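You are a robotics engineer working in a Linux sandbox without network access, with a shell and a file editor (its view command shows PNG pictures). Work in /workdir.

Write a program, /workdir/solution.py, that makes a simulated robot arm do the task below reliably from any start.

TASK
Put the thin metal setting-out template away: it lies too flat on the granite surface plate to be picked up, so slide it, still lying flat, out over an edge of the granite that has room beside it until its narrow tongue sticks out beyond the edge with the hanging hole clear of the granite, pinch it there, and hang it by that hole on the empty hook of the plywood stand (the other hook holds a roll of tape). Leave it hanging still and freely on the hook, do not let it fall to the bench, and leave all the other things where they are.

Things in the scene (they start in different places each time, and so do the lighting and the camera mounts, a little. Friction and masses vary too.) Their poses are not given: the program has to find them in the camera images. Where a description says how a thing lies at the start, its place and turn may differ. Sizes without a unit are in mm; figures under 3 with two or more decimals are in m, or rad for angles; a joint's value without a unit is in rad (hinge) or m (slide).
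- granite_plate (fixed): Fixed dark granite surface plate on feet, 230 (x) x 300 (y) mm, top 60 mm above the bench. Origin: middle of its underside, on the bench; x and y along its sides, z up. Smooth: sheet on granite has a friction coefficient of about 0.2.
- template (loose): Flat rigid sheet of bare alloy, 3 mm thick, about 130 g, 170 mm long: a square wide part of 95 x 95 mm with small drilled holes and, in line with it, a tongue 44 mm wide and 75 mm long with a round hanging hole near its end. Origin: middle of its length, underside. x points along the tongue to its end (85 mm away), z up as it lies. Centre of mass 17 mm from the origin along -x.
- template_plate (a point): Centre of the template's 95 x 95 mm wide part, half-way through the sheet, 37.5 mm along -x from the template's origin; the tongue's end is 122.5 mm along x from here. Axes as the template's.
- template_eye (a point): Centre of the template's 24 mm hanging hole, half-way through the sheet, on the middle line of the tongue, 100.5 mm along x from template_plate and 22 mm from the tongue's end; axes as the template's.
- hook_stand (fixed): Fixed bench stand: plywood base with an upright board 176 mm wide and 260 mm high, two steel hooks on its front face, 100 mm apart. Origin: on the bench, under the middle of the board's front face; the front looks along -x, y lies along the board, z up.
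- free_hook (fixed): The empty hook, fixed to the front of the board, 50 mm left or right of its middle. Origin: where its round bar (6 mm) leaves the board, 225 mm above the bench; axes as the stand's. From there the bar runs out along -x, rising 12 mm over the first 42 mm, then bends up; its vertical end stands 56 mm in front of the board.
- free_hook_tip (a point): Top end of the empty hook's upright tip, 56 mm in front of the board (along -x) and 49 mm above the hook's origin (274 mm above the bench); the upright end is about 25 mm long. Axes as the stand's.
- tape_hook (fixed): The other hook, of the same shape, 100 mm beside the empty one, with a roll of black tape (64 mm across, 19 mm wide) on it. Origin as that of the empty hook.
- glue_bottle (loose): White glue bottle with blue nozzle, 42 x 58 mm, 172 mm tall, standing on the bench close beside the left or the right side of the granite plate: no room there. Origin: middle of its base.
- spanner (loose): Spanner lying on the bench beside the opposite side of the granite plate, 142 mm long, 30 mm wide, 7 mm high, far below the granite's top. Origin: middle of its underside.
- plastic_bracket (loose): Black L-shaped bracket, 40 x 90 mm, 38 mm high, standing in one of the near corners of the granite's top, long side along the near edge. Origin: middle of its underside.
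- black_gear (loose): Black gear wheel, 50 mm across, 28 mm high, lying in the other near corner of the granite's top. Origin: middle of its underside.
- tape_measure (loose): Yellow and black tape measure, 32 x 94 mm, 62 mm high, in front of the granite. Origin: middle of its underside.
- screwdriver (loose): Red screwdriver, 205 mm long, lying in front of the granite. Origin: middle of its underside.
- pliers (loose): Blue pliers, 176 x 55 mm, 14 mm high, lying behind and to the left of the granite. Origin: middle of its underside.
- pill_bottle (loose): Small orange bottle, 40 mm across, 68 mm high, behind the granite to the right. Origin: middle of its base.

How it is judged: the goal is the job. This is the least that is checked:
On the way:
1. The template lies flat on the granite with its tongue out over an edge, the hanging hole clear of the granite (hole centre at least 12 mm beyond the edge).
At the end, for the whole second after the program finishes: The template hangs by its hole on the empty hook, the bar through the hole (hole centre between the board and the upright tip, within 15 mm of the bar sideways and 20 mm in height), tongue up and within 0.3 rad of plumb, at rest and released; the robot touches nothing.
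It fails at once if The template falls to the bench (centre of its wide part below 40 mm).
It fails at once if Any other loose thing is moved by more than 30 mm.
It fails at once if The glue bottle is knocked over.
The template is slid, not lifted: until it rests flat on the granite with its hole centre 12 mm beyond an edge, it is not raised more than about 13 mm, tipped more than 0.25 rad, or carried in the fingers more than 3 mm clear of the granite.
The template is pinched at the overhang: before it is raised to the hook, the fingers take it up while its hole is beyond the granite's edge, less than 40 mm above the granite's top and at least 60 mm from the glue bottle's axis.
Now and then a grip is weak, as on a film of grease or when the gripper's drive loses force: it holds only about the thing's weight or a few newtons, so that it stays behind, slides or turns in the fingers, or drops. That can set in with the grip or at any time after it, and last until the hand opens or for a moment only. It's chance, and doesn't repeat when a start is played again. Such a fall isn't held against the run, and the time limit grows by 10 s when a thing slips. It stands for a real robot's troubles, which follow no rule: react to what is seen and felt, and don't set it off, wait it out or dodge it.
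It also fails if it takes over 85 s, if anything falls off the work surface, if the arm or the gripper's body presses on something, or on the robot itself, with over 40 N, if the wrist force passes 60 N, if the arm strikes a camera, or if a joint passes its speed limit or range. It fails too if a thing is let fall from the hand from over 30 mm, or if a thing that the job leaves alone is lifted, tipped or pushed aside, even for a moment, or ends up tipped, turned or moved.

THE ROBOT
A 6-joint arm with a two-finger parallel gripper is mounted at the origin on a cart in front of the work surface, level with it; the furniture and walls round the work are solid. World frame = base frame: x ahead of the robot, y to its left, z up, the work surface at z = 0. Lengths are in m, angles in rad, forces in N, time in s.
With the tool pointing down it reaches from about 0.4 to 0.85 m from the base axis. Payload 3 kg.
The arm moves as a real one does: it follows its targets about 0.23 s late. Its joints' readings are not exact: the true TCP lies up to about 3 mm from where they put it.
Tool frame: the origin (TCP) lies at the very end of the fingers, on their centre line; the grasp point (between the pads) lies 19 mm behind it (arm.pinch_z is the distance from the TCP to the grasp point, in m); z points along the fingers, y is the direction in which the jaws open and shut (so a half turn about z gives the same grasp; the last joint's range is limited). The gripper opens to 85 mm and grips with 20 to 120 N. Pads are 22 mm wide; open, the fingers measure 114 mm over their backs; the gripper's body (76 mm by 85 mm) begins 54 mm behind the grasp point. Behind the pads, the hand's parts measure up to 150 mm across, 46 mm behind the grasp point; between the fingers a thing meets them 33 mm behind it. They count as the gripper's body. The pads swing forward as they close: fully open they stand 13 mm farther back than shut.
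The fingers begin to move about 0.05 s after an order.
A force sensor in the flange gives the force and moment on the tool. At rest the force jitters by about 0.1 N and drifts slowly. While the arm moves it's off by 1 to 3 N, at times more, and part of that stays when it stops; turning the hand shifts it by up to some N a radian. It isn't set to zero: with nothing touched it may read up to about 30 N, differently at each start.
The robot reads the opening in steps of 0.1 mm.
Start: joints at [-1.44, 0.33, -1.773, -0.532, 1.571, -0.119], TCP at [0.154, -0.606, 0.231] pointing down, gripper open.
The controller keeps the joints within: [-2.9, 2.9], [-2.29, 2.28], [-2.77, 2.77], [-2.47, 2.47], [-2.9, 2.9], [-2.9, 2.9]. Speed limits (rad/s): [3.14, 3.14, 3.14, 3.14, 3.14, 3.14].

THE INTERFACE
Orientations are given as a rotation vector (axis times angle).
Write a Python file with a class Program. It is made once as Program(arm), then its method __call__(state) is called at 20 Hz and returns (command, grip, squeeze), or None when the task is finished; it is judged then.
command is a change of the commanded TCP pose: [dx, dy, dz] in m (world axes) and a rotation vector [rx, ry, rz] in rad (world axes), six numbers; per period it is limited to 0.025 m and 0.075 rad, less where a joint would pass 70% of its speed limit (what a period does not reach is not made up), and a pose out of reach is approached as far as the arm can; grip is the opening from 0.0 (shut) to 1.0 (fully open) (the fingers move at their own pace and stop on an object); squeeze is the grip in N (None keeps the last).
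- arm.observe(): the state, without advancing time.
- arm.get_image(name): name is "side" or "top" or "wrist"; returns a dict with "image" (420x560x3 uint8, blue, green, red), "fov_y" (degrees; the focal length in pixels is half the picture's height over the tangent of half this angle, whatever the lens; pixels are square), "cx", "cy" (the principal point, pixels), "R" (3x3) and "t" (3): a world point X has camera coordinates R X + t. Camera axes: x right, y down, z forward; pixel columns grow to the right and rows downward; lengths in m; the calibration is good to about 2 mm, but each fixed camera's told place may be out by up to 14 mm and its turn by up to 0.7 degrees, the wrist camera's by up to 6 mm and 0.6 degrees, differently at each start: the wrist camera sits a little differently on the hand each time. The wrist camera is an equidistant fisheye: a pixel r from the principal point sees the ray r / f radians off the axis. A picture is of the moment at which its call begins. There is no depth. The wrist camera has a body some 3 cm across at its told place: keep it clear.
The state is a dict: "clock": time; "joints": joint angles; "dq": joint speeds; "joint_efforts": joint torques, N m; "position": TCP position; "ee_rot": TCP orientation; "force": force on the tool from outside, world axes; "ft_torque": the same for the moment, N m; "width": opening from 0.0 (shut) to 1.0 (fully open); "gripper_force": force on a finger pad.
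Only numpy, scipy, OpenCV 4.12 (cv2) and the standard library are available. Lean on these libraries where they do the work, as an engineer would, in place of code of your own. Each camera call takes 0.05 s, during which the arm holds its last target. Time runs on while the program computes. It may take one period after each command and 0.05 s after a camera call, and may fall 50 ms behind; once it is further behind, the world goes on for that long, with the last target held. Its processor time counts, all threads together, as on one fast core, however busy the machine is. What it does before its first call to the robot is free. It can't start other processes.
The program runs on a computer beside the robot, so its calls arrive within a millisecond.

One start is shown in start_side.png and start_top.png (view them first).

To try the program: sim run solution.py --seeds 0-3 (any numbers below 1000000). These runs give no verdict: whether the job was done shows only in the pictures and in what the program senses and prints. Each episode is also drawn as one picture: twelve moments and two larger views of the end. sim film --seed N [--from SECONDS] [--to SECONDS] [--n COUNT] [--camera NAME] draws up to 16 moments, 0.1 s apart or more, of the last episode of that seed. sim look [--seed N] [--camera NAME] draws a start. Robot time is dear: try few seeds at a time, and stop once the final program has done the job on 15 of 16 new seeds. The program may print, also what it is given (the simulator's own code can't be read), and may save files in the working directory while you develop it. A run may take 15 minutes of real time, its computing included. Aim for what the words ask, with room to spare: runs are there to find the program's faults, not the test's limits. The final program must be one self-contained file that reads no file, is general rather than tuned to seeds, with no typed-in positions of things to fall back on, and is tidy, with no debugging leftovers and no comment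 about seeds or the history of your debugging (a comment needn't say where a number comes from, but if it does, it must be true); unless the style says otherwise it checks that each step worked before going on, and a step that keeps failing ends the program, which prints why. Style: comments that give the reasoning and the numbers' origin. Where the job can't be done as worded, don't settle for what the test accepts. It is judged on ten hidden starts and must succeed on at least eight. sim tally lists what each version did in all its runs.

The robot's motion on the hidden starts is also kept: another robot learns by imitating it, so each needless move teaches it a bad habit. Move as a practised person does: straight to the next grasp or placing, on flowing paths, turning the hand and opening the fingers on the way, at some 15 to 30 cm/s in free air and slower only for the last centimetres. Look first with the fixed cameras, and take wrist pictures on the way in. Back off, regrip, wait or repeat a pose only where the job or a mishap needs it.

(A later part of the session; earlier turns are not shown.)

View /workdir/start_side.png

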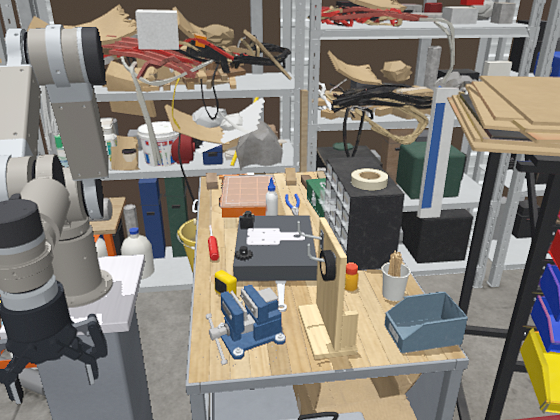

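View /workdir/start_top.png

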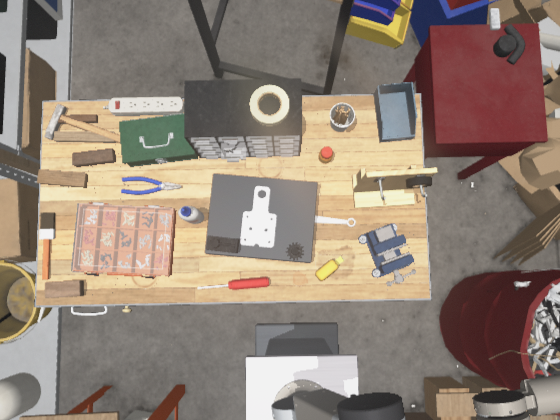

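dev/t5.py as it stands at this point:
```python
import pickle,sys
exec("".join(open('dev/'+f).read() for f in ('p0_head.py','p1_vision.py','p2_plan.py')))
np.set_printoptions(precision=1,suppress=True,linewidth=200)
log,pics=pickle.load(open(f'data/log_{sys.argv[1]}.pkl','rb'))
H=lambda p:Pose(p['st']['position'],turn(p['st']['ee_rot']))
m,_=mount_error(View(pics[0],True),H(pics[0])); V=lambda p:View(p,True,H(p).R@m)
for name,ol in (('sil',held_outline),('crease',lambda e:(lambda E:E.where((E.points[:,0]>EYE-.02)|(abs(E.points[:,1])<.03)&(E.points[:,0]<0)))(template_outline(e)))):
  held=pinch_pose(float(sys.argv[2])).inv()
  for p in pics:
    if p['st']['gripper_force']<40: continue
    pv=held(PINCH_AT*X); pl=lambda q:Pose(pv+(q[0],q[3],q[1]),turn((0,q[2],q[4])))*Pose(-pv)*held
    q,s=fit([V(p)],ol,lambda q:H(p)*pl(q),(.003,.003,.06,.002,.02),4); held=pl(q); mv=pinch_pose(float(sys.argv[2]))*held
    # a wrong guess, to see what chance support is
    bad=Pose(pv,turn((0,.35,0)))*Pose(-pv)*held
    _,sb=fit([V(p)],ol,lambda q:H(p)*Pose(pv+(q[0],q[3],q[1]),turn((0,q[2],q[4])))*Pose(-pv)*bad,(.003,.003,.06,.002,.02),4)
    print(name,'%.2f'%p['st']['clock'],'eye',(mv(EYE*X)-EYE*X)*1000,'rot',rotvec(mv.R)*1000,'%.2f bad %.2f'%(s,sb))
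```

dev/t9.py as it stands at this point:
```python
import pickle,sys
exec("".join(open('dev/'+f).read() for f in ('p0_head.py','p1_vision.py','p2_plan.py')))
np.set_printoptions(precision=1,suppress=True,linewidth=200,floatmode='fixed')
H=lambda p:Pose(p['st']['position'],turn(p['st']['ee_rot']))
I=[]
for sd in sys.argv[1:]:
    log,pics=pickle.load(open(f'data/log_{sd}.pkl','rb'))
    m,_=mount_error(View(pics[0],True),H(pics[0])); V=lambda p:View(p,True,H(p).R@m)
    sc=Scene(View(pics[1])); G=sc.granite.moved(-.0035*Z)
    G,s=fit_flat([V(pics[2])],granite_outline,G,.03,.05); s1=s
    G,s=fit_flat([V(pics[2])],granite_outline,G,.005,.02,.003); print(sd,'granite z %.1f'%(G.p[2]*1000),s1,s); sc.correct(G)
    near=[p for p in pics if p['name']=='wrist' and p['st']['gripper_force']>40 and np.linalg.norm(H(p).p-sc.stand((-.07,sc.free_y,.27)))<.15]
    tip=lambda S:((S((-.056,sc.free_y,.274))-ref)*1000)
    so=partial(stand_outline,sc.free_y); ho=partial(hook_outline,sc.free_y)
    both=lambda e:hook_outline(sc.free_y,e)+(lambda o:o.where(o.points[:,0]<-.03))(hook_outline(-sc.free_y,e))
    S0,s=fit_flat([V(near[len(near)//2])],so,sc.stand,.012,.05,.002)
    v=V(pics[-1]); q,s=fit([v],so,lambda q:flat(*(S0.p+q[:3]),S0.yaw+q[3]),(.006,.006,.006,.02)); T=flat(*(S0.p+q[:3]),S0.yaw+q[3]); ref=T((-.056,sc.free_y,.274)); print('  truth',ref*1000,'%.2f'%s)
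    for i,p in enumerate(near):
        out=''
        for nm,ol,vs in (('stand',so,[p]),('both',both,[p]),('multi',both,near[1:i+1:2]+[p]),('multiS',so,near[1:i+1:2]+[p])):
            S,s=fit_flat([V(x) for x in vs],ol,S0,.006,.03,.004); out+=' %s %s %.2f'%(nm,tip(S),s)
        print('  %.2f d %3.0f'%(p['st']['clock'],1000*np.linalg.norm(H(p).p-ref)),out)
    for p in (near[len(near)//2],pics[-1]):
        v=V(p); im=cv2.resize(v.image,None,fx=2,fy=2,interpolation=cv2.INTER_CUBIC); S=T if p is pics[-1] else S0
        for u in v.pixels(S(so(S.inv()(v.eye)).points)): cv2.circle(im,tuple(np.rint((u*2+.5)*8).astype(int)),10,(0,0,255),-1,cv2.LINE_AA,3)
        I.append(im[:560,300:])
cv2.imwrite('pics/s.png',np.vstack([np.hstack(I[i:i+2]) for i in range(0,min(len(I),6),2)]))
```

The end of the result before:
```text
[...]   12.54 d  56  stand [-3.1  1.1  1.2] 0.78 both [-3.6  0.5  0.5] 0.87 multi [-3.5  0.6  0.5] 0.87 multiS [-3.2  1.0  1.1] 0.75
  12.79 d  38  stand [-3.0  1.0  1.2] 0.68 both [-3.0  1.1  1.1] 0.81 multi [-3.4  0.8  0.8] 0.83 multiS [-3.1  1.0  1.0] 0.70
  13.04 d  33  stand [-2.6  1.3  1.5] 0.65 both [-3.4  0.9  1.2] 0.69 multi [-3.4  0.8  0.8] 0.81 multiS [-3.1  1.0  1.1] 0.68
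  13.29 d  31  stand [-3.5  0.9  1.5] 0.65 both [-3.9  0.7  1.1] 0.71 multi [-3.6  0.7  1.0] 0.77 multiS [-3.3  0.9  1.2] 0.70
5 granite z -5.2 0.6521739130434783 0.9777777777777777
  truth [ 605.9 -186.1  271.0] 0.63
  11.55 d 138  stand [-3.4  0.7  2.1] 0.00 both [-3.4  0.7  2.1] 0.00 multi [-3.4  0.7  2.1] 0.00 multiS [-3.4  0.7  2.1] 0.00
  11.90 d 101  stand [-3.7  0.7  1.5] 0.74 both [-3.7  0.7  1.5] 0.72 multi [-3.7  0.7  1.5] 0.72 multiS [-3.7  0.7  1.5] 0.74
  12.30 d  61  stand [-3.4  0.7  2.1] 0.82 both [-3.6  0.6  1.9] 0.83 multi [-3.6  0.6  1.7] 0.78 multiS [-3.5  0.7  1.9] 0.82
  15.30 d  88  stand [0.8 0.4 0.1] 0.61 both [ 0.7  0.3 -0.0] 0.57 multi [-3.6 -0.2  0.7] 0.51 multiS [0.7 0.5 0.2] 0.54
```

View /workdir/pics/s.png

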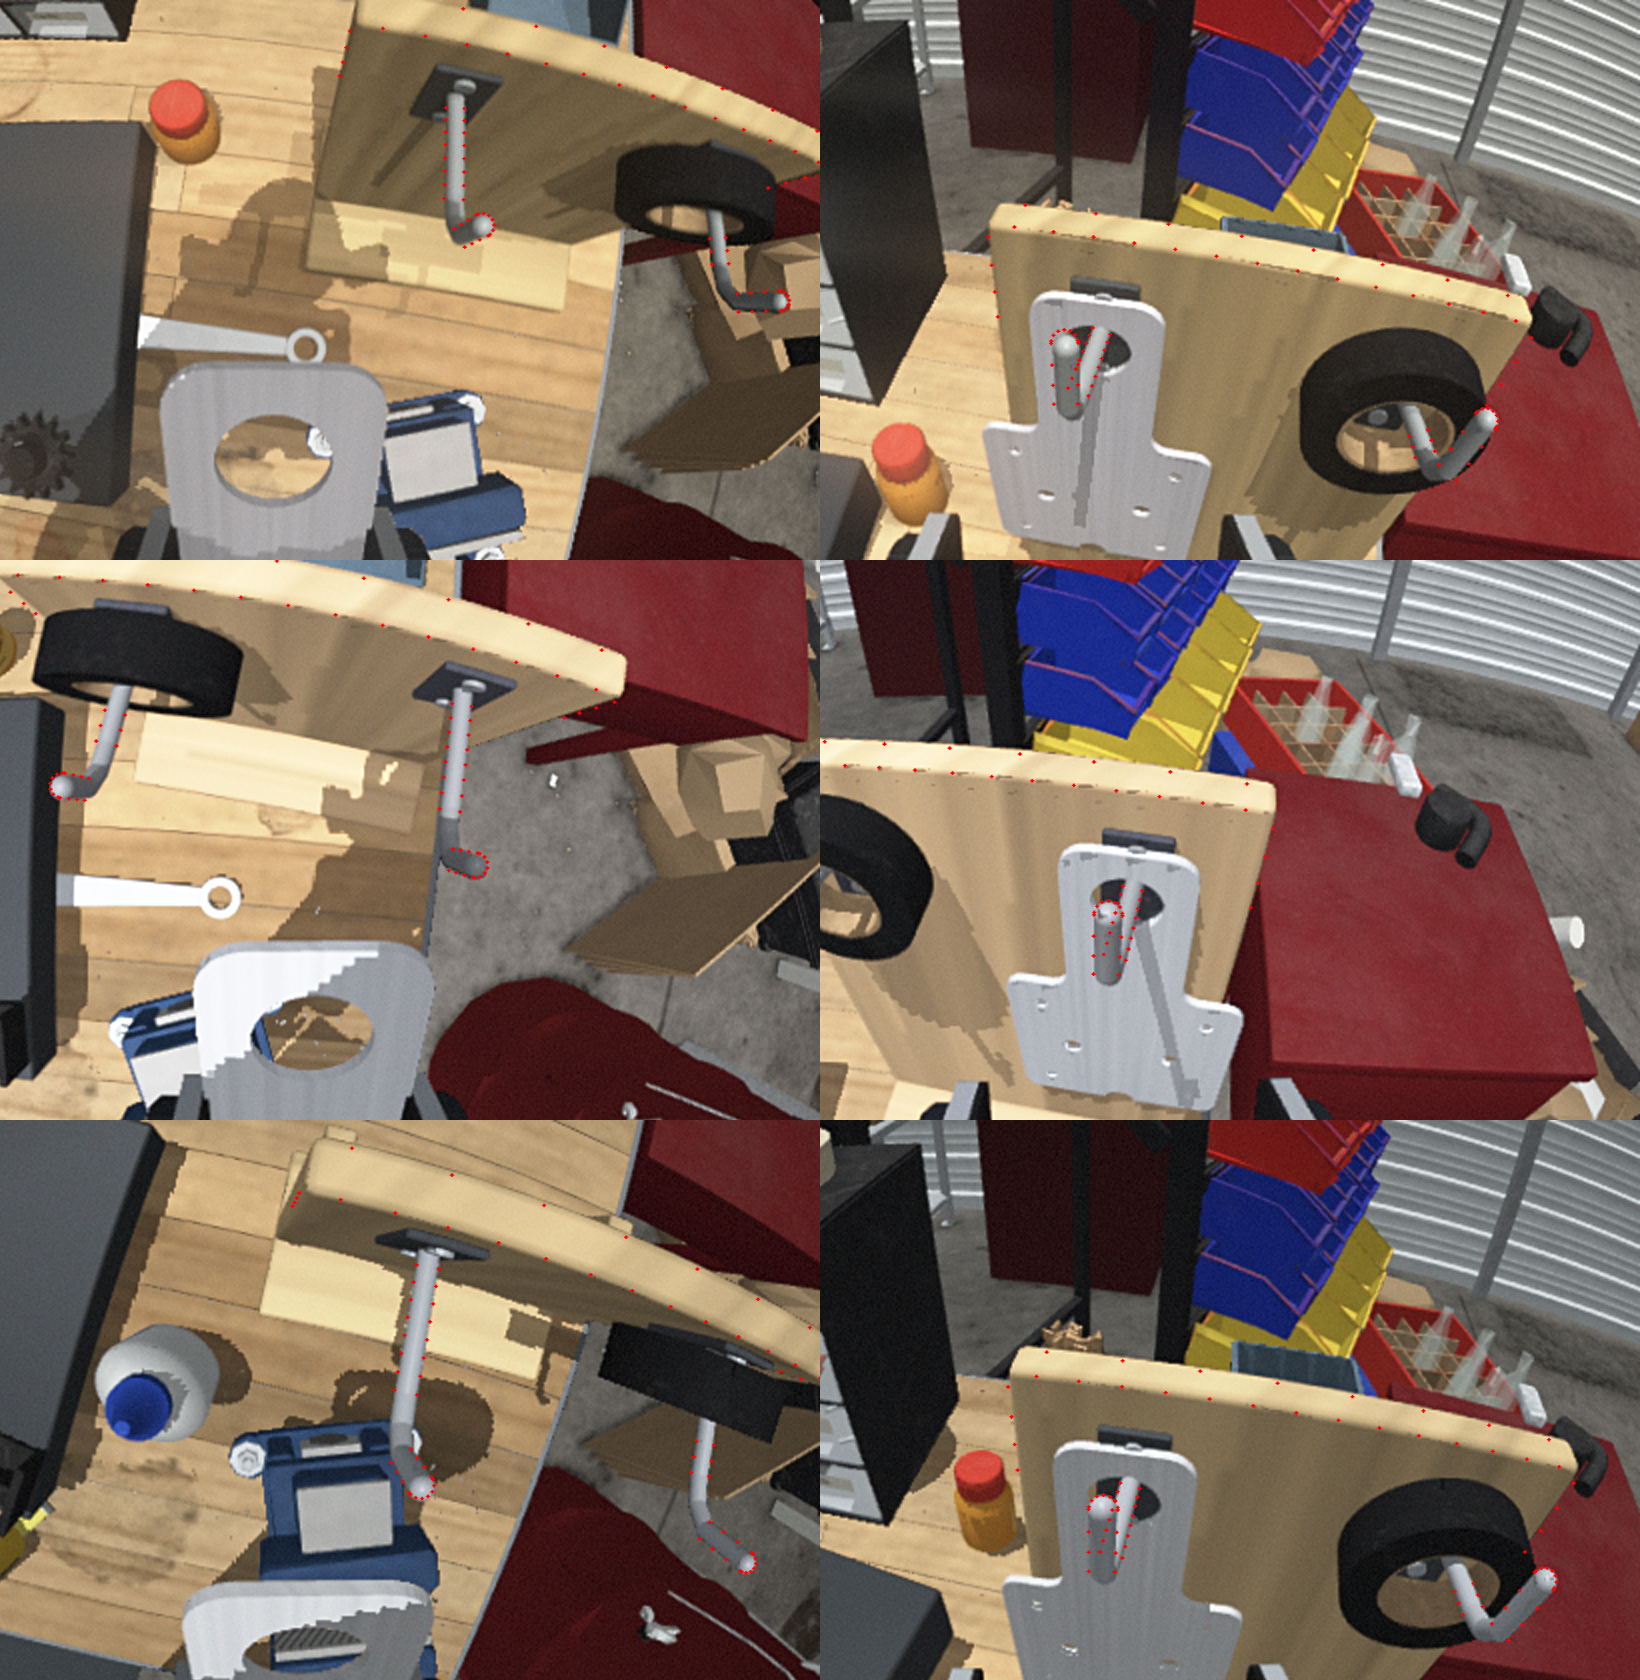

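```bash
cd /workdir && cat > dev/t10.py <<'EOF'
import pickle,sys
exec("".join(open('dev/'+f).read() for f in ('p0_head.py','p1_vision.py','p2_plan.py')))
np.set_printoptions(precision=1,suppress=True,linewidth=220,floatmode='fixed')
H=lambda st:Pose(st['position'],turn(st['ee_rot']))
def sheet_dist(P):
    x,y,z=P.T; y=abs(y)
    d=np.minimum(np.maximum(np.maximum(abs(x),y)-WIDE_HALF,0),np.maximum(np.maximum(np.maximum(-x,x-TONGUE_END),y-TONGUE_HALF),0))
    d=np.maximum(d,EYE_RADIUS-np.hypot(x-EYE,y)); return np.hypot(d,np.maximum(abs(z)-SHEET/2,0))
sd,lean=sys.argv[1],float(sys.argv[2])
log,pics=pickle.load(open(f'data/log_{sd}.pkl','rb'))
m,_=mount_error(View(pics[0],True),H(pics[0]['st'])); V=lambda p:View(p,True,H(p['st']).R@m)
sc=Scene(View(pics[1])); G,s=fit_flat([V(pics[2])],granite_outline,sc.granite,.03,.05,.004); sc.correct(G)
g=[p for p in pics if p['name']=='wrist' and p['st']['gripper_force']>40]
held=pinch_pose(lean).inv()
for p in g:
    pv=held(PINCH_AT*X); pl=lambda q:Pose(pv+(q[0],q[3],q[1]),turn((0,q[2],q[4])))*Pose(-pv)*held
    q,s=fit([V(p)],held_outline,lambda q:H(p['st'])*pl(q),(.003,.003,.06,.002,.02),4); held=pl(q)
both=lambda e:hook_outline(sc.free_y,e)+(lambda o:o.where(o.points[:,0]<-.03))(hook_outline(-sc.free_y,e))
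S=sc.stand
for sh in (.015,.005): S,s=fit_flat([V(p) for p in g[-5:-3]],both,S,sh,.04,.003)
print(s, 'held',(pinch_pose(lean)*held)(EYE*X)*1000-EYE*X*1000)
hb=np.array([(x,sc.free_y,z) for a,b in zip(HOOK,HOOK[1:]) for x,z in np.linspace(a,b,60)])
f0=log[0]['force']
for l in log[::int(sys.argv[3])]:
    if l['clock']<g[-3]['st']['clock'] or l['gripper_force']<30: continue
    T=S.inv()*H(l)*held; B=T.inv()(hb); i=np.argmin(abs(B[:,2])); C=Pose(l['cp'],l['cR'])
    print('%.2f'%l['clock'],'hole',(T(EYE*X)-(0,sc.free_y,0))*1000,'sent',((S.inv()*C*held)(EYE*X)-(0,sc.free_y,0))*1000,'tilt %.2f'%np.arcsin(T.R[2,0]),'bar in hole',(B[i,:2]-(EYE,0))*1000,'clear %.1f'%(1000*sheet_dist(B).min()-3),'F',l['force']-f0,'q-sent',(l['joints']-posture(C)[0])*1000)
EOF
export OMP_NUM_THREADS=1; python3 dev/t10.py 134 .26 2 | head -32; python3 dev/t10.py 121 .38 2;  python3 dev/t10.py 0 .58 2; python3 dev/t10.py 138 .58 2
```

```text
0.8269230769230769 held [-0.9 -0.2 -2.3]
12.33 hole [-60.9   4.0 292.8] sent [-56.2   0.5 291.2] tilt 0.50 bar in hole [-7.0 -4.9] clear 16.9 F [ 1.9  3.1 -0.6] q-sent [  0.8 -17.9 -13.4   5.8  -0.2  -2.2]
12.43 hole [-58.4   1.9 292.1] sent [-56.2   0.5 289.7] tilt 0.51 bar in hole [-8.5 -2.3] clear 15.2 F [ 2.5  3.5 -1.2] q-sent [ -0.1 -11.0  -3.6   7.7   0.3  -2.3]
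12.58 hole [-56.8   0.7 291.4] sent [-56.2   0.5 283.9] tilt 0.51 bar in hole [-9.3 -0.9] clear 13.8 F [ 1.8  2.6 -1.0] q-sent [ -0.6 -15.8   9.5  24.5   0.8  -2.9]
12.68 hole [-56.0   0.3 290.7] sent [-56.2   0.5 278.1] tilt 0.51 bar in hole [-9.6 -0.2] clear 12.8 F [ 1.8  2.5 -0.5] q-sent [ -0.7 -23.3  18.6  39.3   1.1  -3.4]
12.83 hole [-54.0  -1.0 288.6] sent [-57.2  -3.0 270.1] tilt 0.51 bar in hole [-10.2   1.5] clear 10.1 F [ 2.1  2.6 -0.4] q-sent [ 10.1 -30.8  33.1  58.1 -11.8   6.2]
12.93 hole [-54.6  -0.7 282.7] sent [-57.0  -3.0 264.8] tilt 0.51 bar in hole [-6.8  1.0] clear 6.6 F [ 2.7  2.4 -0.6] q-sent [ 15.8 -38.5  49.3 101.9 -29.0   8.5]
13.03 hole [-55.4  -1.7 276.2] sent [-56.8  -3.0 260.0] tilt 0.52 bar in hole [-2.7  1.8] clear 6.1 F [ 3.1  3.2 -0.7] q-sent [ 21.6 -50.6  72.6 167.1 -53.0  12.4]
13.13 hole [-55.6  -3.0 270.5] sent [-56.3  -3.1 255.6] tilt 0.53 bar in hole [0.2 3.0] clear 5.7 F [ 2.6  3.2 -0.8] q-sent [ 29.0 -71.1  95.3 240.5 -81.9  14.0]
13.23 hole [-55.3  -3.7 265.2] sent [-54.9  -3.1 252.0] tilt 0.57 bar in hole [0.1 3.8] clear 4.8 F [ 2.7  2.8 -0.4] q-sent [  33.7  -95.6  101.7  292.3 -103.1   10.7]
13.33 hole [-54.5  -4.2 260.3] sent [-52.6  -3.4 249.2] tilt 0.61 bar in hole [-0.8  4.4] clear 3.8 F [ 2.6  3.5 -0.6] q-sent [  35.5 -122.0   94.2  324.7 -117.0   -5.1]
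13.43 hole [-53.3  -4.6 256.0] sent [-49.8  -3.5 246.9] tilt 0.67 bar in hole [-2.3  5.0] clear 2.2 F [ 2.3  3.1 -0.4] q-sent [  35.4 -149.2   78.0  345.3 -126.0  -12.1]
13.53 hole [-51.3  -4.9 252.5] sent [-47.0  -3.5 244.4] tilt 0.73 bar in hole [-4.8  5.7] clear 1.4 F [2.0 2.6 0.1] q-sent [  34.5 -175.1   57.8  357.6 -130.7  -21.9]
13.63 hole [-48.8  -5.1 249.7] sent [-41.8  -5.6 246.1] tilt 0.79 bar in hole [-4.5  5.8] clear 1.3 F [1.6 3.1 0.3] q-sent [  33.4 -196.9   25.3  361.9 -133.0  -30.2]
13.73 hole [-46.0  -5.4 247.4] sent [-39.7  -5.5 244.3] tilt 0.86 bar in hole [-4.6  6.1] clear 1.1 F [ 0.8  3.2 -0.8] q-sent [  32.3 -213.1    1.2  359.0 -133.7  -39.7]
13.83 hole [-42.6  -5.7 245.7] sent [-42.8  -5.7 246.1] tilt 0.93 bar in hole [-5.5  6.4] clear 0.4 F [-9.2 11.0 -6.7] q-sent [  3.1 -14.5   2.8  29.6 -10.2  -3.2]
13.93 hole [-41.0  -5.8 245.1] sent [-44.2  -5.8 246.8] tilt 0.97 bar in hole [-6.0  6.6] clear 0.0 F [-2.3  8.2 -7.2] q-sent [ -13.4   89.0   -2.2 -150.2   56.8   14.1]
14.03 hole [-41.5  -6.2 244.8] sent [-44.1  -5.7 246.7] tilt 0.96 bar in hole [-5.5  6.9] clear 0.1 F [ 2.8 13.7 -5.3] q-sent [ -12.5   69.8   -1.1 -113.7   49.6   13.1]
14.13 hole [-43.5  -7.9 243.8] sent [-42.5  -7.2 244.2] tilt 0.93 bar in hole [-3.3  8.3] clear -0.1 F [-2.7 17.4 -9.6] q-sent [  1.1 -14.2  -0.2  25.0 -10.5  -3.8]
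14.23 hole [-44.0  -8.1 243.6] sent [-42.5  -7.2 244.2] tilt 0.92 bar in hole [-2.8  8.6] clear -0.2 F [-9.0 16.2 -9.4] q-sent [  1.6 -21.6  -0.2  38.3 -15.0  -5.3]
14.33 hole [-43.4  -7.7 243.6] sent [-42.3  -7.0 244.0] tilt 0.93 bar in hole [-3.2  8.2] clear 0.0 F [-8.3 11.8 -8.6] q-sent [  2.2 -21.0   0.3  37.0 -15.4  -6.6]
14.43 hole [-42.7  -6.8 244.1] sent [-43.0  -7.2 243.9] tilt 0.94 bar in hole [-4.1  7.4] clear 0.4 F [-1.1  7.0 -4.8] q-sent [ 0.0  3.4 -0.0 -6.4  3.1  0.0]
14.53 hole [-42.4  -6.4 244.3] sent [-43.0  -7.2 243.9] tilt 0.94 bar in hole [-4.5  7.0] clear 0.5 F [ 0.3  7.7 -3.6] q-sent [  0.0   6.2  -0.0 -11.7   5.7   0.0]
14.63 hole [-42.4  -6.4 244.3] sent [-42.9  -7.1 243.8] tilt 0.94 bar in hole [-4.5  7.1] clear 0.5 F [ 0.2  7.4 -3.7] q-sent [ 0.7  0.1  0.4 -1.0  1.9 -1.2]
14.73 hole [-42.5  -6.5 243.9] sent [-41.9  -6.3 243.2] tilt 0.94 bar in hole [-4.1  7.0] clear 0.7 F [ 1.1  5.5 -1.9] q-sent [  4.1 -31.0   1.6  53.9 -16.9  -7.6]
14.83 hole [-42.7  -7.1 243.7] sent [-40.3  -5.0 242.2] tilt 0.94 bar in hole [-3.7  7.6] clear 0.4 F [ 1.1  9.0 -1.8] q-sent [  8.9 -89.2  -0.6 149.4 -50.3 -20.8]
14.93 hole [-42.1  -7.2 243.7] sent [-38.2  -3.2 240.7] tilt 0.96 bar in hole [-4.1  7.8] clear 0.0 F [-2.3  9.6 -6.8] q-sent [  13.7 -153.5  -12.6  242.2  -84.6  -37.5]
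15.03 hole [-41.0  -6.5 243.2] sent [-38.8  -4.1 241.4] tilt 0.99 bar in hole [-4.6  7.1] clear 0.4 F [ 1.4  2.0 -0.1] q-sent [  7.4 -85.9  -8.2 133.6 -46.9 -20.5]
15.13 hole [-40.3  -5.1 240.8] sent [-41.0  -6.5 243.2] tilt 1.03 bar in hole [-3.5  5.5] clear 2.5 F [ 2.0  2.7 -0.6] q-sent [ -5.9  57.0   1.7 -89.3  30.9  14.7]
15.23 hole [-40.3  -5.2 240.6] sent [-41.0  -6.5 243.2] tilt 1.04 bar in hole [-3.2  5.5] clear 2.5 F [1.8 2.6 0.8] q-sent [  -7.6   65.9    2.3 -102.9   36.7   17.2]
15.33 hole [-40.6  -7.3 240.9] sent [-40.4  -6.1 242.9] tilt 1.02 bar in hole [-3.1  7.7] clear 0.6 F [ 1.4  2.8 -0.4] q-sent [ -5.4  21.4   1.0 -28.7  13.9  10.8]
15.43 hole [-40.9  -8.3 241.8] sent [-40.8  -8.0 241.4] tilt 1.01 bar in hole [-3.5  8.7] clear -0.5 F [ 0.3 12.5 -5.6] q-sent [ 0.2 -6.7 -0.1 10.7 -2.5 -2.8]
0.8461538461538461 held [-1.2  0.2 -2.3]
12.30 hole [-65.1   9.0 294.1] sent [-56.2  -0.1 289.7] tilt 0.49 bar in hole [ -4.6 -10.7] clear 19.2 F [ 1.2 -1.1 -0.8] q-sent [  4.4 -35.2 -36.5  -2.1   2.2   1.1]
12.45 hole [-59.1   2.8 291.3] sent [-56.2  -0.1 289.2] tilt 0.49 bar in hole [-7.4 -3.4] clear 15.0 F [-0.4 -0.4 -1.4] q-sent [  1.2 -12.3 -11.1   0.7   1.5  -0.6]
12.55 hole [-57.4   1.1 290.6] sent [-56.2  -0.1 284.7] tilt 0.49 bar in hole [-8.2 -1.3] clear 13.8 F [ 0.5 -0.6 -1.2] q-sent [  0.2 -11.3   3.3  13.9   1.4  -1.5]
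12.70 hole [-56.8   0.3 288.9] sent [-56.2  -0.2 279.3] tilt 0.49 bar in hole [-7.7 -0.5] clear 12.3 F [ 0.1 -1.1 -1.3] q-sent [ -0.3 -13.7  14.8  29.6   1.2  -2.5]
12.80 hole [-56.6   0.0 286.8] sent [-56.3  -0.2 270.4] tilt 0.48 bar in hole [-6.9 -0.2] clear 10.7 F [ 0.4 -0.7 -2.0] q-sent [ -0.4 -21.4  29.2  53.7   1.3  -4.2]
12.95 hole [-55.0  -1.0 283.4] sent [-55.2   1.8 265.2] tilt 0.49 bar in hole [-6.5  1.2] clear 7.5 F [ 1.0 -0.7 -0.9] q-sent [  2.7 -20.2  45.1  73.0 -19.6   7.6]
13.05 hole [-55.4  -0.7 276.8] sent [-54.9   1.8 260.1] tilt 0.49 bar in hole [-3.1  0.8] clear 6.4 F [ 0.7 -0.6 -0.5] q-sent [ 10.3 -20.0  71.4 126.7 -45.4  13.1]
13.15 hole [-55.5  -0.6 270.4] sent [-54.5   1.8 255.6] tilt 0.50 bar in hole [-0.4  0.7] clear 6.4 F [ 0.5 -0.8  0.2] q-sent [ 20.1 -23.5 104.6 198.8 -78.8  18.5]
13.25 hole [-55.0  -0.3 264.9] sent [-53.5   1.9 251.7] tilt 0.53 bar in hole [-1.1  0.5] clear 5.6 F [ 0.9 -1.2  0.2] q-sent [  27.7  -34.0  123.9  255.6 -104.8   19.2]
13.35 hole [-54.2  -0.3 259.7] sent [-51.7   1.9 248.6] tilt 0.57 bar in hole [-2.0  0.7] clear 4.5 F [ 0.4 -0.8 -0.2] q-sent [  31.1  -49.4  123.5  285.8 -120.9   15.4]
13.45 hole [-53.0  -0.4 255.1] sent [-48.9   1.6 246.1] tilt 0.63 bar in hole [-3.4  1.0] clear 3.3 F [ 1.1 -0.6 -1.2] q-sent [  31.6  -67.4  110.6  298.7 -129.9   -1.3]
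13.55 hole [-51.4  -0.5 251.2] sent [-46.1   1.6 243.8] tilt 0.69 bar in hole [-4.6  1.3] clear 4.0 F [-0.5 -1.5  0.3] q-sent [  31.0  -86.2   93.4  304.7 -134.8   -8.9]
13.65 hole [-49.1  -0.7 248.1] sent [-43.5   1.6 241.4] tilt 0.75 bar in hole [-3.7  1.3] clear 4.8 F [-0.9 -1.7 -0.3] q-sent [  30.2 -104.6   75.2  307.5 -137.2  -15.7]
13.75 hole [-46.5  -0.7 245.4] sent [-41.3   1.6 239.8] tilt 0.82 bar in hole [-3.3  1.2] clear 5.3 F [ 0.4 -0.8 -1.2] q-sent [  29.5 -119.4   57.0  305.6 -137.6  -25.3]
13.85 hole [-43.8  -0.9 243.1] sent [-39.5   1.6 238.8] tilt 0.88 bar in hole [-3.3  1.3] clear 5.4 F [ 0.1 -1.8 -0.2] q-sent [  28.8 -130.8   38.6  299.9 -136.7  -31.2]
13.95 hole [-41.4  -0.9 241.2] sent [-35.8  -0.1 242.6] tilt 0.95 bar in hole [-3.4  1.4] clear 5.2 F [-0.1 -0.4 -1.0] q-sent [  28.0 -140.1    9.9  292.3 -135.0  -38.8]
14.05 hole [-39.2  -1.1 240.1] sent [-34.5  -0.1 241.7] tilt 1.02 bar in hole [-3.8  1.5] clear 4.7 F [-0.3 -1.1 -1.3] q-sent [  26.8 -150.7  -10.7  285.6 -133.1  -47.9]
14.15 hole [-36.8  -1.6 240.4] sent [-33.3   0.0 240.7] tilt 1.08 bar in hole [-4.6  2.0] clear 3.3 F [-0.4 -2.1 -1.4] q-sent [  25.3 -162.2  -32.1  278.6 -130.7  -58.3]
14.25 hole [-36.1  -1.0 238.0] sent [-32.0   0.1 238.6] tilt 1.14 bar in hole [-2.6  1.3] clear 5.7 F [ 0.1 -1.2 -0.8] q-sent [  21.0 -159.9  -55.9  248.9 -116.8  -62.8]
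14.35 hole [-34.5  -1.1 237.5] sent [-33.0  -0.0 231.7] tilt 1.21 bar in hole [-2.5  1.3] clear 5.8 F [-0.6 -0.7 -0.9] q-sent [  14.5 -134.4  -51.1  191.3  -80.1  -55.8]
14.45 hole [-33.8  -1.2 235.2] sent [-32.2  -0.0 229.9] tilt 1.26 bar in hole [-0.5  1.2] clear 7.2 F [-1.2 -1.2 -1.2] q-sent [  7.5 -90.3 -40.8 118.4 -48.8 -38.6]
14.55 hole [-33.8  -1.0 231.5] sent [-32.0  -0.0 229.5] tilt 1.29 bar in hole [3.1 0.9] clear 5.7 F [ 0.2 -1.2 -1.5] q-sent [  2.9 -48.8 -27.0  60.8 -27.0 -22.5]
14.65 hole [-33.7  -0.7 228.9] sent [-32.0  -0.0 229.5] tilt 1.31 bar in hole [5.5 0.3] clear 3.4 F [-1.3 -2.0 -2.0] q-sent [  0.8 -22.9 -16.4  28.3 -15.0 -12.6]
14.75 hole [-33.1  -0.4 228.8] sent [-32.0  -0.0 229.5] tilt 1.32 bar in hole [5.5 0.2] clear 3.4 F [-0.5 -1.8 -1.4] q-sent [  0.1 -10.1  -8.5  12.3  -7.2  -6.2]
0.875 held [-0.5  0.1 -1.2]
12.69 hole [-60.3   3.4 292.2] sent [-55.7  -0.0 289.9] tilt 0.50 bar in hole [-7.0 -4.2] clear 16.2 F [-6.8 -3.8 -1.1] q-sent [  0.9 -18.0 -13.3   5.3   0.7   8.7]
12.79 hole [-57.7   1.4 291.1] sent [-55.7  -0.0 288.4] tilt 0.50 bar in hole [-8.4 -1.7] clear 14.1 F [-6.1 -3.2 -1.5] q-sent [  0.2 -10.0  -2.8   7.3   0.7   5.2]
12.94 hole [-56.2   0.2 290.2] sent [-55.7  -0.0 282.6] tilt 0.50 bar in hole [-9.1 -0.2] clear 12.7 F [-6.6 -4.3 -0.9] q-sent [ -0.3 -11.3  12.5  23.0   0.7   2.0]
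13.04 hole [-55.3  -0.4 289.7] sent [-55.7  -0.0 276.7] tilt 0.50 bar in hole [-9.5  0.6] clear 11.8 F [-6.4 -4.0 -0.7] q-sent [ -0.4 -15.8  23.9  36.9   0.8   1.0]
13.19 hole [-53.5  -1.6 287.1] sent [-54.7   1.6 268.2] tilt 0.51 bar in hole [-9.7  2.2] clear 8.7 F [-6.2 -3.8 -0.3] q-sent [  0.3 -19.3  40.3  55.3 -11.2   1.2]
13.29 hole [-54.3  -1.1 281.0] sent [-54.6   1.6 262.9] tilt 0.51 bar in hole [-6.1  1.5] clear 5.7 F [-6.5 -4.5 -0.9] q-sent [  4.0 -17.1  63.0 100.6 -22.2   5.9]
13.39 hole [-54.3  -0.1 274.3] sent [-54.3   1.6 258.0] tilt 0.51 bar in hole [-3.0  0.4] clear 5.1 F [-6.2 -4.1 -0.7] q-sent [ 10.2 -14.0  96.9 168.1 -35.9  13.2]
13.49 hole [-53.9   0.4 268.5] sent [-53.8   1.6 253.5] tilt 0.53 bar in hole [-2.5  0.1] clear 4.5 F [-7.2 -3.5 -0.9] q-sent [ 17.3 -17.0 131.1 242.8 -54.5  20.4]
13.59 hole [-53.3   0.4 263.1] sent [-52.4   1.6 249.9] tilt 0.56 bar in hole [-3.3  0.1] clear 3.6 F [-5.9 -4.1 -1.2] q-sent [ 22.4 -28.4 144.8 291.0 -71.3  24.6]
13.69 hole [-52.4   0.3 258.0] sent [-50.1   1.6 247.0] tilt 0.61 bar in hole [-4.2  0.4] clear 2.4 F [-5.8 -3.3 -0.9] q-sent [ 25.7 -45.5 141.5 316.2 -85.8  25.8]
13.79 hole [-51.2   0.2 253.7] sent [-47.2   1.6 244.7] tilt 0.66 bar in hole [-6.2  0.9] clear 2.3 F [-7.2 -4.6 -0.9] q-sent [ 27.9 -65.7 129.6 329.4 -98.1  24.8]
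13.89 hole [-49.2   0.1 250.1] sent [-44.4   1.6 242.3] tilt 0.72 bar in hole [-5.2  0.9] clear 3.4 F [-6.7 -3.7 -2.1] q-sent [  29.1  -87.6  115.7  338.8 -106.4   21.6]
13.99 hole [-46.8   0.0 247.2] sent [-42.0   1.7 240.3] tilt 0.78 bar in hole [-4.5  0.8] clear 4.2 F [-6.9 -3.6 -1.3] q-sent [  31.0 -107.3  100.6  341.7 -114.4   17.8]
14.09 hole [-44.2  -0.0 244.6] sent [-40.0   1.7 239.1] tilt 0.84 bar in hole [-4.2  0.8] clear 4.6 F [-7.2 -3.9 -2.1] q-sent [  34.0 -122.8   84.7  337.1 -124.0   13.8]
14.19 hole [-41.7  -0.1 242.4] sent [-38.4   1.7 238.5] tilt 0.90 bar in hole [-4.2  0.9] clear 4.6 F [-6.3 -4.3 -3.0] q-sent [  37.5 -134.5   68.6  326.9 -134.7    9.5]
14.29 hole [-39.5  -0.0 240.8] sent [-37.0   1.5 238.0] tilt 0.97 bar in hole [-4.5  0.9] clear 4.4 F [-6.0 -3.6 -3.3] q-sent [  39.9 -146.7   52.1  318.3 -143.2   -5.9]
14.39 hole [-37.7  -0.0 239.8] sent [-35.6   1.5 237.2] tilt 1.03 bar in hole [-4.0  0.8] clear 4.4 F [-6.0 -4.7 -3.6] q-sent [  40.8 -160.9   34.3  313.1 -148.2  -12.7]
14.49 hole [-36.1  -0.0 239.1] sent [-32.0  -0.6 239.9] tilt 1.10 bar in hole [-3.7  0.7] clear 4.8 F [-5.7 -3.6 -3.6] q-sent [  40.6 -173.9    5.2  305.6 -151.4  -21.6]
14.59 hole [-33.9  -0.6 239.4] sent [-31.2  -0.5 238.7] tilt 1.16 bar in hole [-4.4  1.3] clear 4.1 F [-5.6 -3.9 -4.8] q-sent [  40.6 -178.9  -11.5  285.8 -155.3  -34.9]
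14.69 hole [-32.3  -1.0 239.4] sent [-30.7  -0.5 237.5] tilt 1.23 bar in hole [-4.8  1.8] clear 3.8 F [-5.3 -4.1 -4.3] q-sent [  40.6 -177.2  -27.4  257.5 -159.5  -48.5]
14.79 hole [-32.2  -0.1 237.0] sent [-30.4  -0.4 236.1] tilt 1.29 bar in hole [-2.7  0.5] clear 6.3 F [-5.1 -4.2 -4.6] q-sent [  40.1 -173.0  -47.2  229.3 -163.0  -64.4]
14.89 hole [-31.4  -0.1 236.3] sent [-32.4   0.1 230.8] tilt 1.36 bar in hole [-2.2  0.4] clear 6.6 F [-5.0 -4.2 -4.5] q-sent [  37.3 -167.6  -52.1  204.9 -148.8  -67.5]
14.99 hole [-30.9  -0.2 235.3] sent [-32.1   0.1 230.0] tilt 1.42 bar in hole [-1.4  0.3] clear 7.2 F [-5.0 -3.8 -4.0] q-sent [  29.9 -143.3  -55.4  165.5 -123.6  -66.5]
15.09 hole [-31.6   0.0 232.7] sent [-31.9   0.1 229.6] tilt 1.47 bar in hole [ 1.3 -0.1] clear 7.1 F [-5.1 -3.0 -4.2] q-sent [  20.0 -101.8  -47.7  113.4  -87.0  -54.1]
15.19 hole [-32.2   0.3 230.5] sent [-31.9   0.1 229.6] tilt 1.52 bar in hole [ 3.6 -0.4] clear 4.8 F [-3.5 -3.2 -4.1] q-sent [ 10.3 -55.5 -30.5  60.7 -47.3 -33.4]
15.29 hole [-32.6   0.6 229.3] sent [-31.9   0.1 229.6] tilt 1.54 bar in hole [ 5.0 -0.6] clear 3.4 F [-3.8 -3.4 -5.3] q-sent [  4.5 -26.2 -17.8  28.1 -22.1 -18.7]
0.8942307692307693 held [-1.2 -0.2 -1.6]
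12.79 hole [-65.6   7.6 294.0] sent [-55.9   0.0 289.4] tilt 0.50 bar in hole [ -6.9 -11.3] clear 17.9 F [-3.2 -0.7 -1.6] q-sent [  2.8 -35.0 -32.2   4.3   0.8  -2.0]
12.94 hole [-59.4   2.7 290.7] sent [-55.9   0.0 288.9] tilt 0.50 bar in hole [-7.9 -4.0] clear 13.9 F [-3.1 -0.9 -1.4] q-sent [  0.6 -12.3  -9.2   5.7   0.9  -0.7]
13.04 hole [-57.8   1.3 289.7] sent [-55.9   0.0 284.6] tilt 0.50 bar in hole [-8.1 -2.0] clear 12.8 F [-2.4  0.2 -1.5] q-sent [  0.0 -10.5   5.2  18.7   0.8   0.7]
13.19 hole [-57.0   0.5 288.3] sent [-55.9   0.0 279.3] tilt 0.50 bar in hole [-7.7 -1.0] clear 11.6 F [-3.8 -0.8 -0.7] q-sent [ -0.3 -11.9  17.0  32.8   0.7   2.4]
13.29 hole [-55.3  -0.5 288.4] sent [-55.9   0.0 270.6] tilt 0.50 bar in hole [-8.7  0.9] clear 10.9 F [-3.0 -0.7 -1.3] q-sent [ -0.3 -18.6  32.8  49.1   0.6   5.1]
13.44 hole [-54.3  -1.2 283.7] sent [-55.8   0.0 265.2] tilt 0.50 bar in hole [-6.9  1.9] clear 7.4 F [-1.9 -0.6 -0.8] q-sent [  0.1 -15.3  49.8  73.7  -1.3   7.7]
13.54 hole [-54.9  -0.9 277.2] sent [-55.6   0.0 260.1] tilt 0.50 bar in hole [-3.4  1.4] clear 6.1 F [-2.6 -0.2 -1.7] q-sent [  1.2 -10.6  81.4 134.0  -5.6  11.1]
13.64 hole [-55.0  -0.6 270.9] sent [-55.3   0.1 255.4] tilt 0.51 bar in hole [-0.6  1.1] clear 6.0 F [-2.0 -1.2 -0.8] q-sent [  2.7  -8.4 121.4 215.0 -10.4  12.0]
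13.74 hole [-54.7  -0.8 265.4] sent [-54.3   0.1 251.3] tilt 0.52 bar in hole [-0.8  1.3] clear 5.6 F [-3.4 -0.2 -0.9] q-sent [  5.2 -14.4 144.4 275.8 -20.6  16.4]
13.84 hole [-54.0  -1.0 260.2] sent [-52.4   0.2 248.0] tilt 0.55 bar in hole [-1.5  1.9] clear 4.7 F [-1.8 -1.7 -1.2] q-sent [  8.8 -26.8 143.9 302.6 -35.8  23.2]
13.94 hole [-52.9  -1.1 255.5] sent [-49.7   0.2 245.5] tilt 0.58 bar in hole [-2.6  2.6] clear 3.4 F [-3.4 -0.8 -1.2] q-sent [ 13.2 -41.7 129.1 306.2 -54.7  31.0]
14.04 hole [-51.3  -1.1 251.6] sent [-46.8   0.2 243.0] tilt 0.62 bar in hole [-4.1  3.5] clear 3.6 F [-3.2 -1.1 -1.2] q-sent [ 16.8 -57.0 111.4 303.0 -70.2  35.7]
14.14 hole [-49.2  -1.1 248.4] sent [-44.1   0.2 240.7] tilt 0.66 bar in hole [-3.1  3.0] clear 4.1 F [-3.1 -0.2 -1.5] q-sent [ 19.3 -71.1  95.2 298.7 -80.7  33.7]
14.24 hole [-46.7  -1.1 245.6] sent [-41.8  -0.1 239.1] tilt 0.70 bar in hole [-2.6  2.8] clear 4.7 F [-2.8 -0.9 -1.5] q-sent [ 21.7 -80.8  81.2 289.9 -89.4   7.9]
14.34 hole [-44.1  -1.2 243.2] sent [-40.1  -0.1 238.3] tilt 0.74 bar in hole [-2.3  2.7] clear 5.1 F [-2.8 -1.2 -3.0] q-sent [ 23.9 -86.8  69.3 278.7 -96.7 -18.1]
14.44 hole [-41.8  -1.2 241.3] sent [-38.9  -0.1 237.9] tilt 0.79 bar in hole [-2.4  2.8] clear 5.1 F [-3.6 -0.3 -2.2] q-sent [  25.4  -91.6   59.0  269.0 -101.7  -46.5]
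14.54 hole [-39.9  -1.2 240.0] sent [-37.8  -0.2 237.5] tilt 0.83 bar in hole [-2.6  2.9] clear 5.1 F [-3.6 -0.6 -2.2] q-sent [  25.7  -99.5   48.2  264.9 -103.3  -68.8]
14.64 hole [-38.4  -1.3 239.2] sent [-36.7  -0.2 236.9] tilt 0.88 bar in hole [-2.4  2.8] clear 4.7 F [-3.1 -0.6 -1.7] q-sent [  25.0 -110.0   36.1  264.4 -102.2  -81.7]
14.74 hole [-37.0  -1.4 238.7] sent [-35.6  -0.1 236.2] tilt 0.94 bar in hole [-2.3  2.7] clear 4.6 F [-3.2 -0.2 -2.0] q-sent [  23.7 -121.5   22.3  264.8  -99.5  -91.6]
14.84 hole [-35.8  -1.4 238.2] sent [-32.2  -1.8 239.4] tilt 0.99 bar in hole [-2.1  2.7] clear 4.9 F [-2.7 -1.1 -2.3] q-sent [  22.0 -130.6   -2.5  260.2  -95.7 -101.7]
14.94 hole [-34.1  -1.8 238.5] sent [-31.5  -1.7 238.7] tilt 1.04 bar in hole [-2.7  3.3] clear 4.3 F [-3.7 -1.7 -1.3] q-sent [  20.3 -129.7  -14.0  239.0  -91.4 -116.3]
15.04 hole [-33.2  -1.7 237.7] sent [-31.0  -1.7 238.0] tilt 1.09 bar in hole [-2.3  2.9] clear 5.0 F [-3.4 -0.1 -1.8] q-sent [  18.7 -120.3  -24.0  206.7  -86.9 -134.3]
15.14 hole [-33.1  -1.2 236.0] sent [-30.8  -1.7 237.4] tilt 1.14 bar in hole [-1.0  1.7] clear 6.7 F [-3.7 -0.5 -2.5] q-sent [  17.1 -108.0  -32.2  174.6  -82.6 -152.2]
15.24 hole [-32.4  -1.3 235.8] sent [-30.5  -1.7 236.7] tilt 1.20 bar in hole [-1.1  1.7] clear 6.8 F [-2.6 -0.6 -2.7] q-sent [  15.4 -101.9  -37.6  155.6  -77.7 -165.6]
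15.34 hole [-31.9  -1.3 235.5] sent [-30.4  -1.7 235.8] tilt 1.25 bar in hole [-0.9  1.7] clear 7.0 F [-3.0 -1.7 -2.3] q-sent [  13.4 -101.2  -44.4  147.3  -72.2 -175.4]
15.44 hole [-31.6  -1.3 235.0] sent [-30.3  -1.6 234.9] tilt 1.31 bar in hole [-0.6  1.5] clear 7.3 F [-2.6 -0.3 -2.4] q-sent [  11.3 -102.9  -52.6  143.8  -66.0 -183.2]
15.54 hole [-31.3  -1.3 234.4] sent [-32.0   0.1 230.5] tilt 1.37 bar in hole [-0.3  1.4] clear 7.5 F [-2.1 -0.7 -2.3] q-sent [   8.8 -102.1  -49.6  137.5  -57.8 -174.3]
15.64 hole [-31.2  -1.3 233.6] sent [-31.9   0.2 229.9] tilt 1.43 bar in hole [0.5 1.2] clear 7.4 F [-2.8 -1.7 -1.4] q-sent [   5.9  -87.6  -47.4  114.8  -44.3 -150.3]
15.74 hole [-31.8  -0.5 231.3] sent [-31.9   0.2 229.6] tilt 1.48 bar in hole [2.7 0.3] clear 5.7 F [-3.0 -0.7 -2.5] q-sent [   3.3  -62.1  -38.9   79.9  -28.9 -109.2]
15.84 hole [-32.4   0.1 229.5] sent [-31.9   0.2 229.6] tilt 1.52 bar in hole [ 4.6 -0.3] clear 3.7 F [-2.7 -0.6 -1.9] q-sent [  1.4 -33.8 -25.0  43.1 -15.1 -61.3]
15.94 hole [-32.7   0.4 228.6] sent [-31.9   0.2 229.6] tilt 1.55 bar in hole [ 5.7 -0.5] clear 2.7 F [-3.0 -0.5 -2.6] q-sent [  0.4 -15.9 -15.0  20.1  -6.9 -30.3]
```

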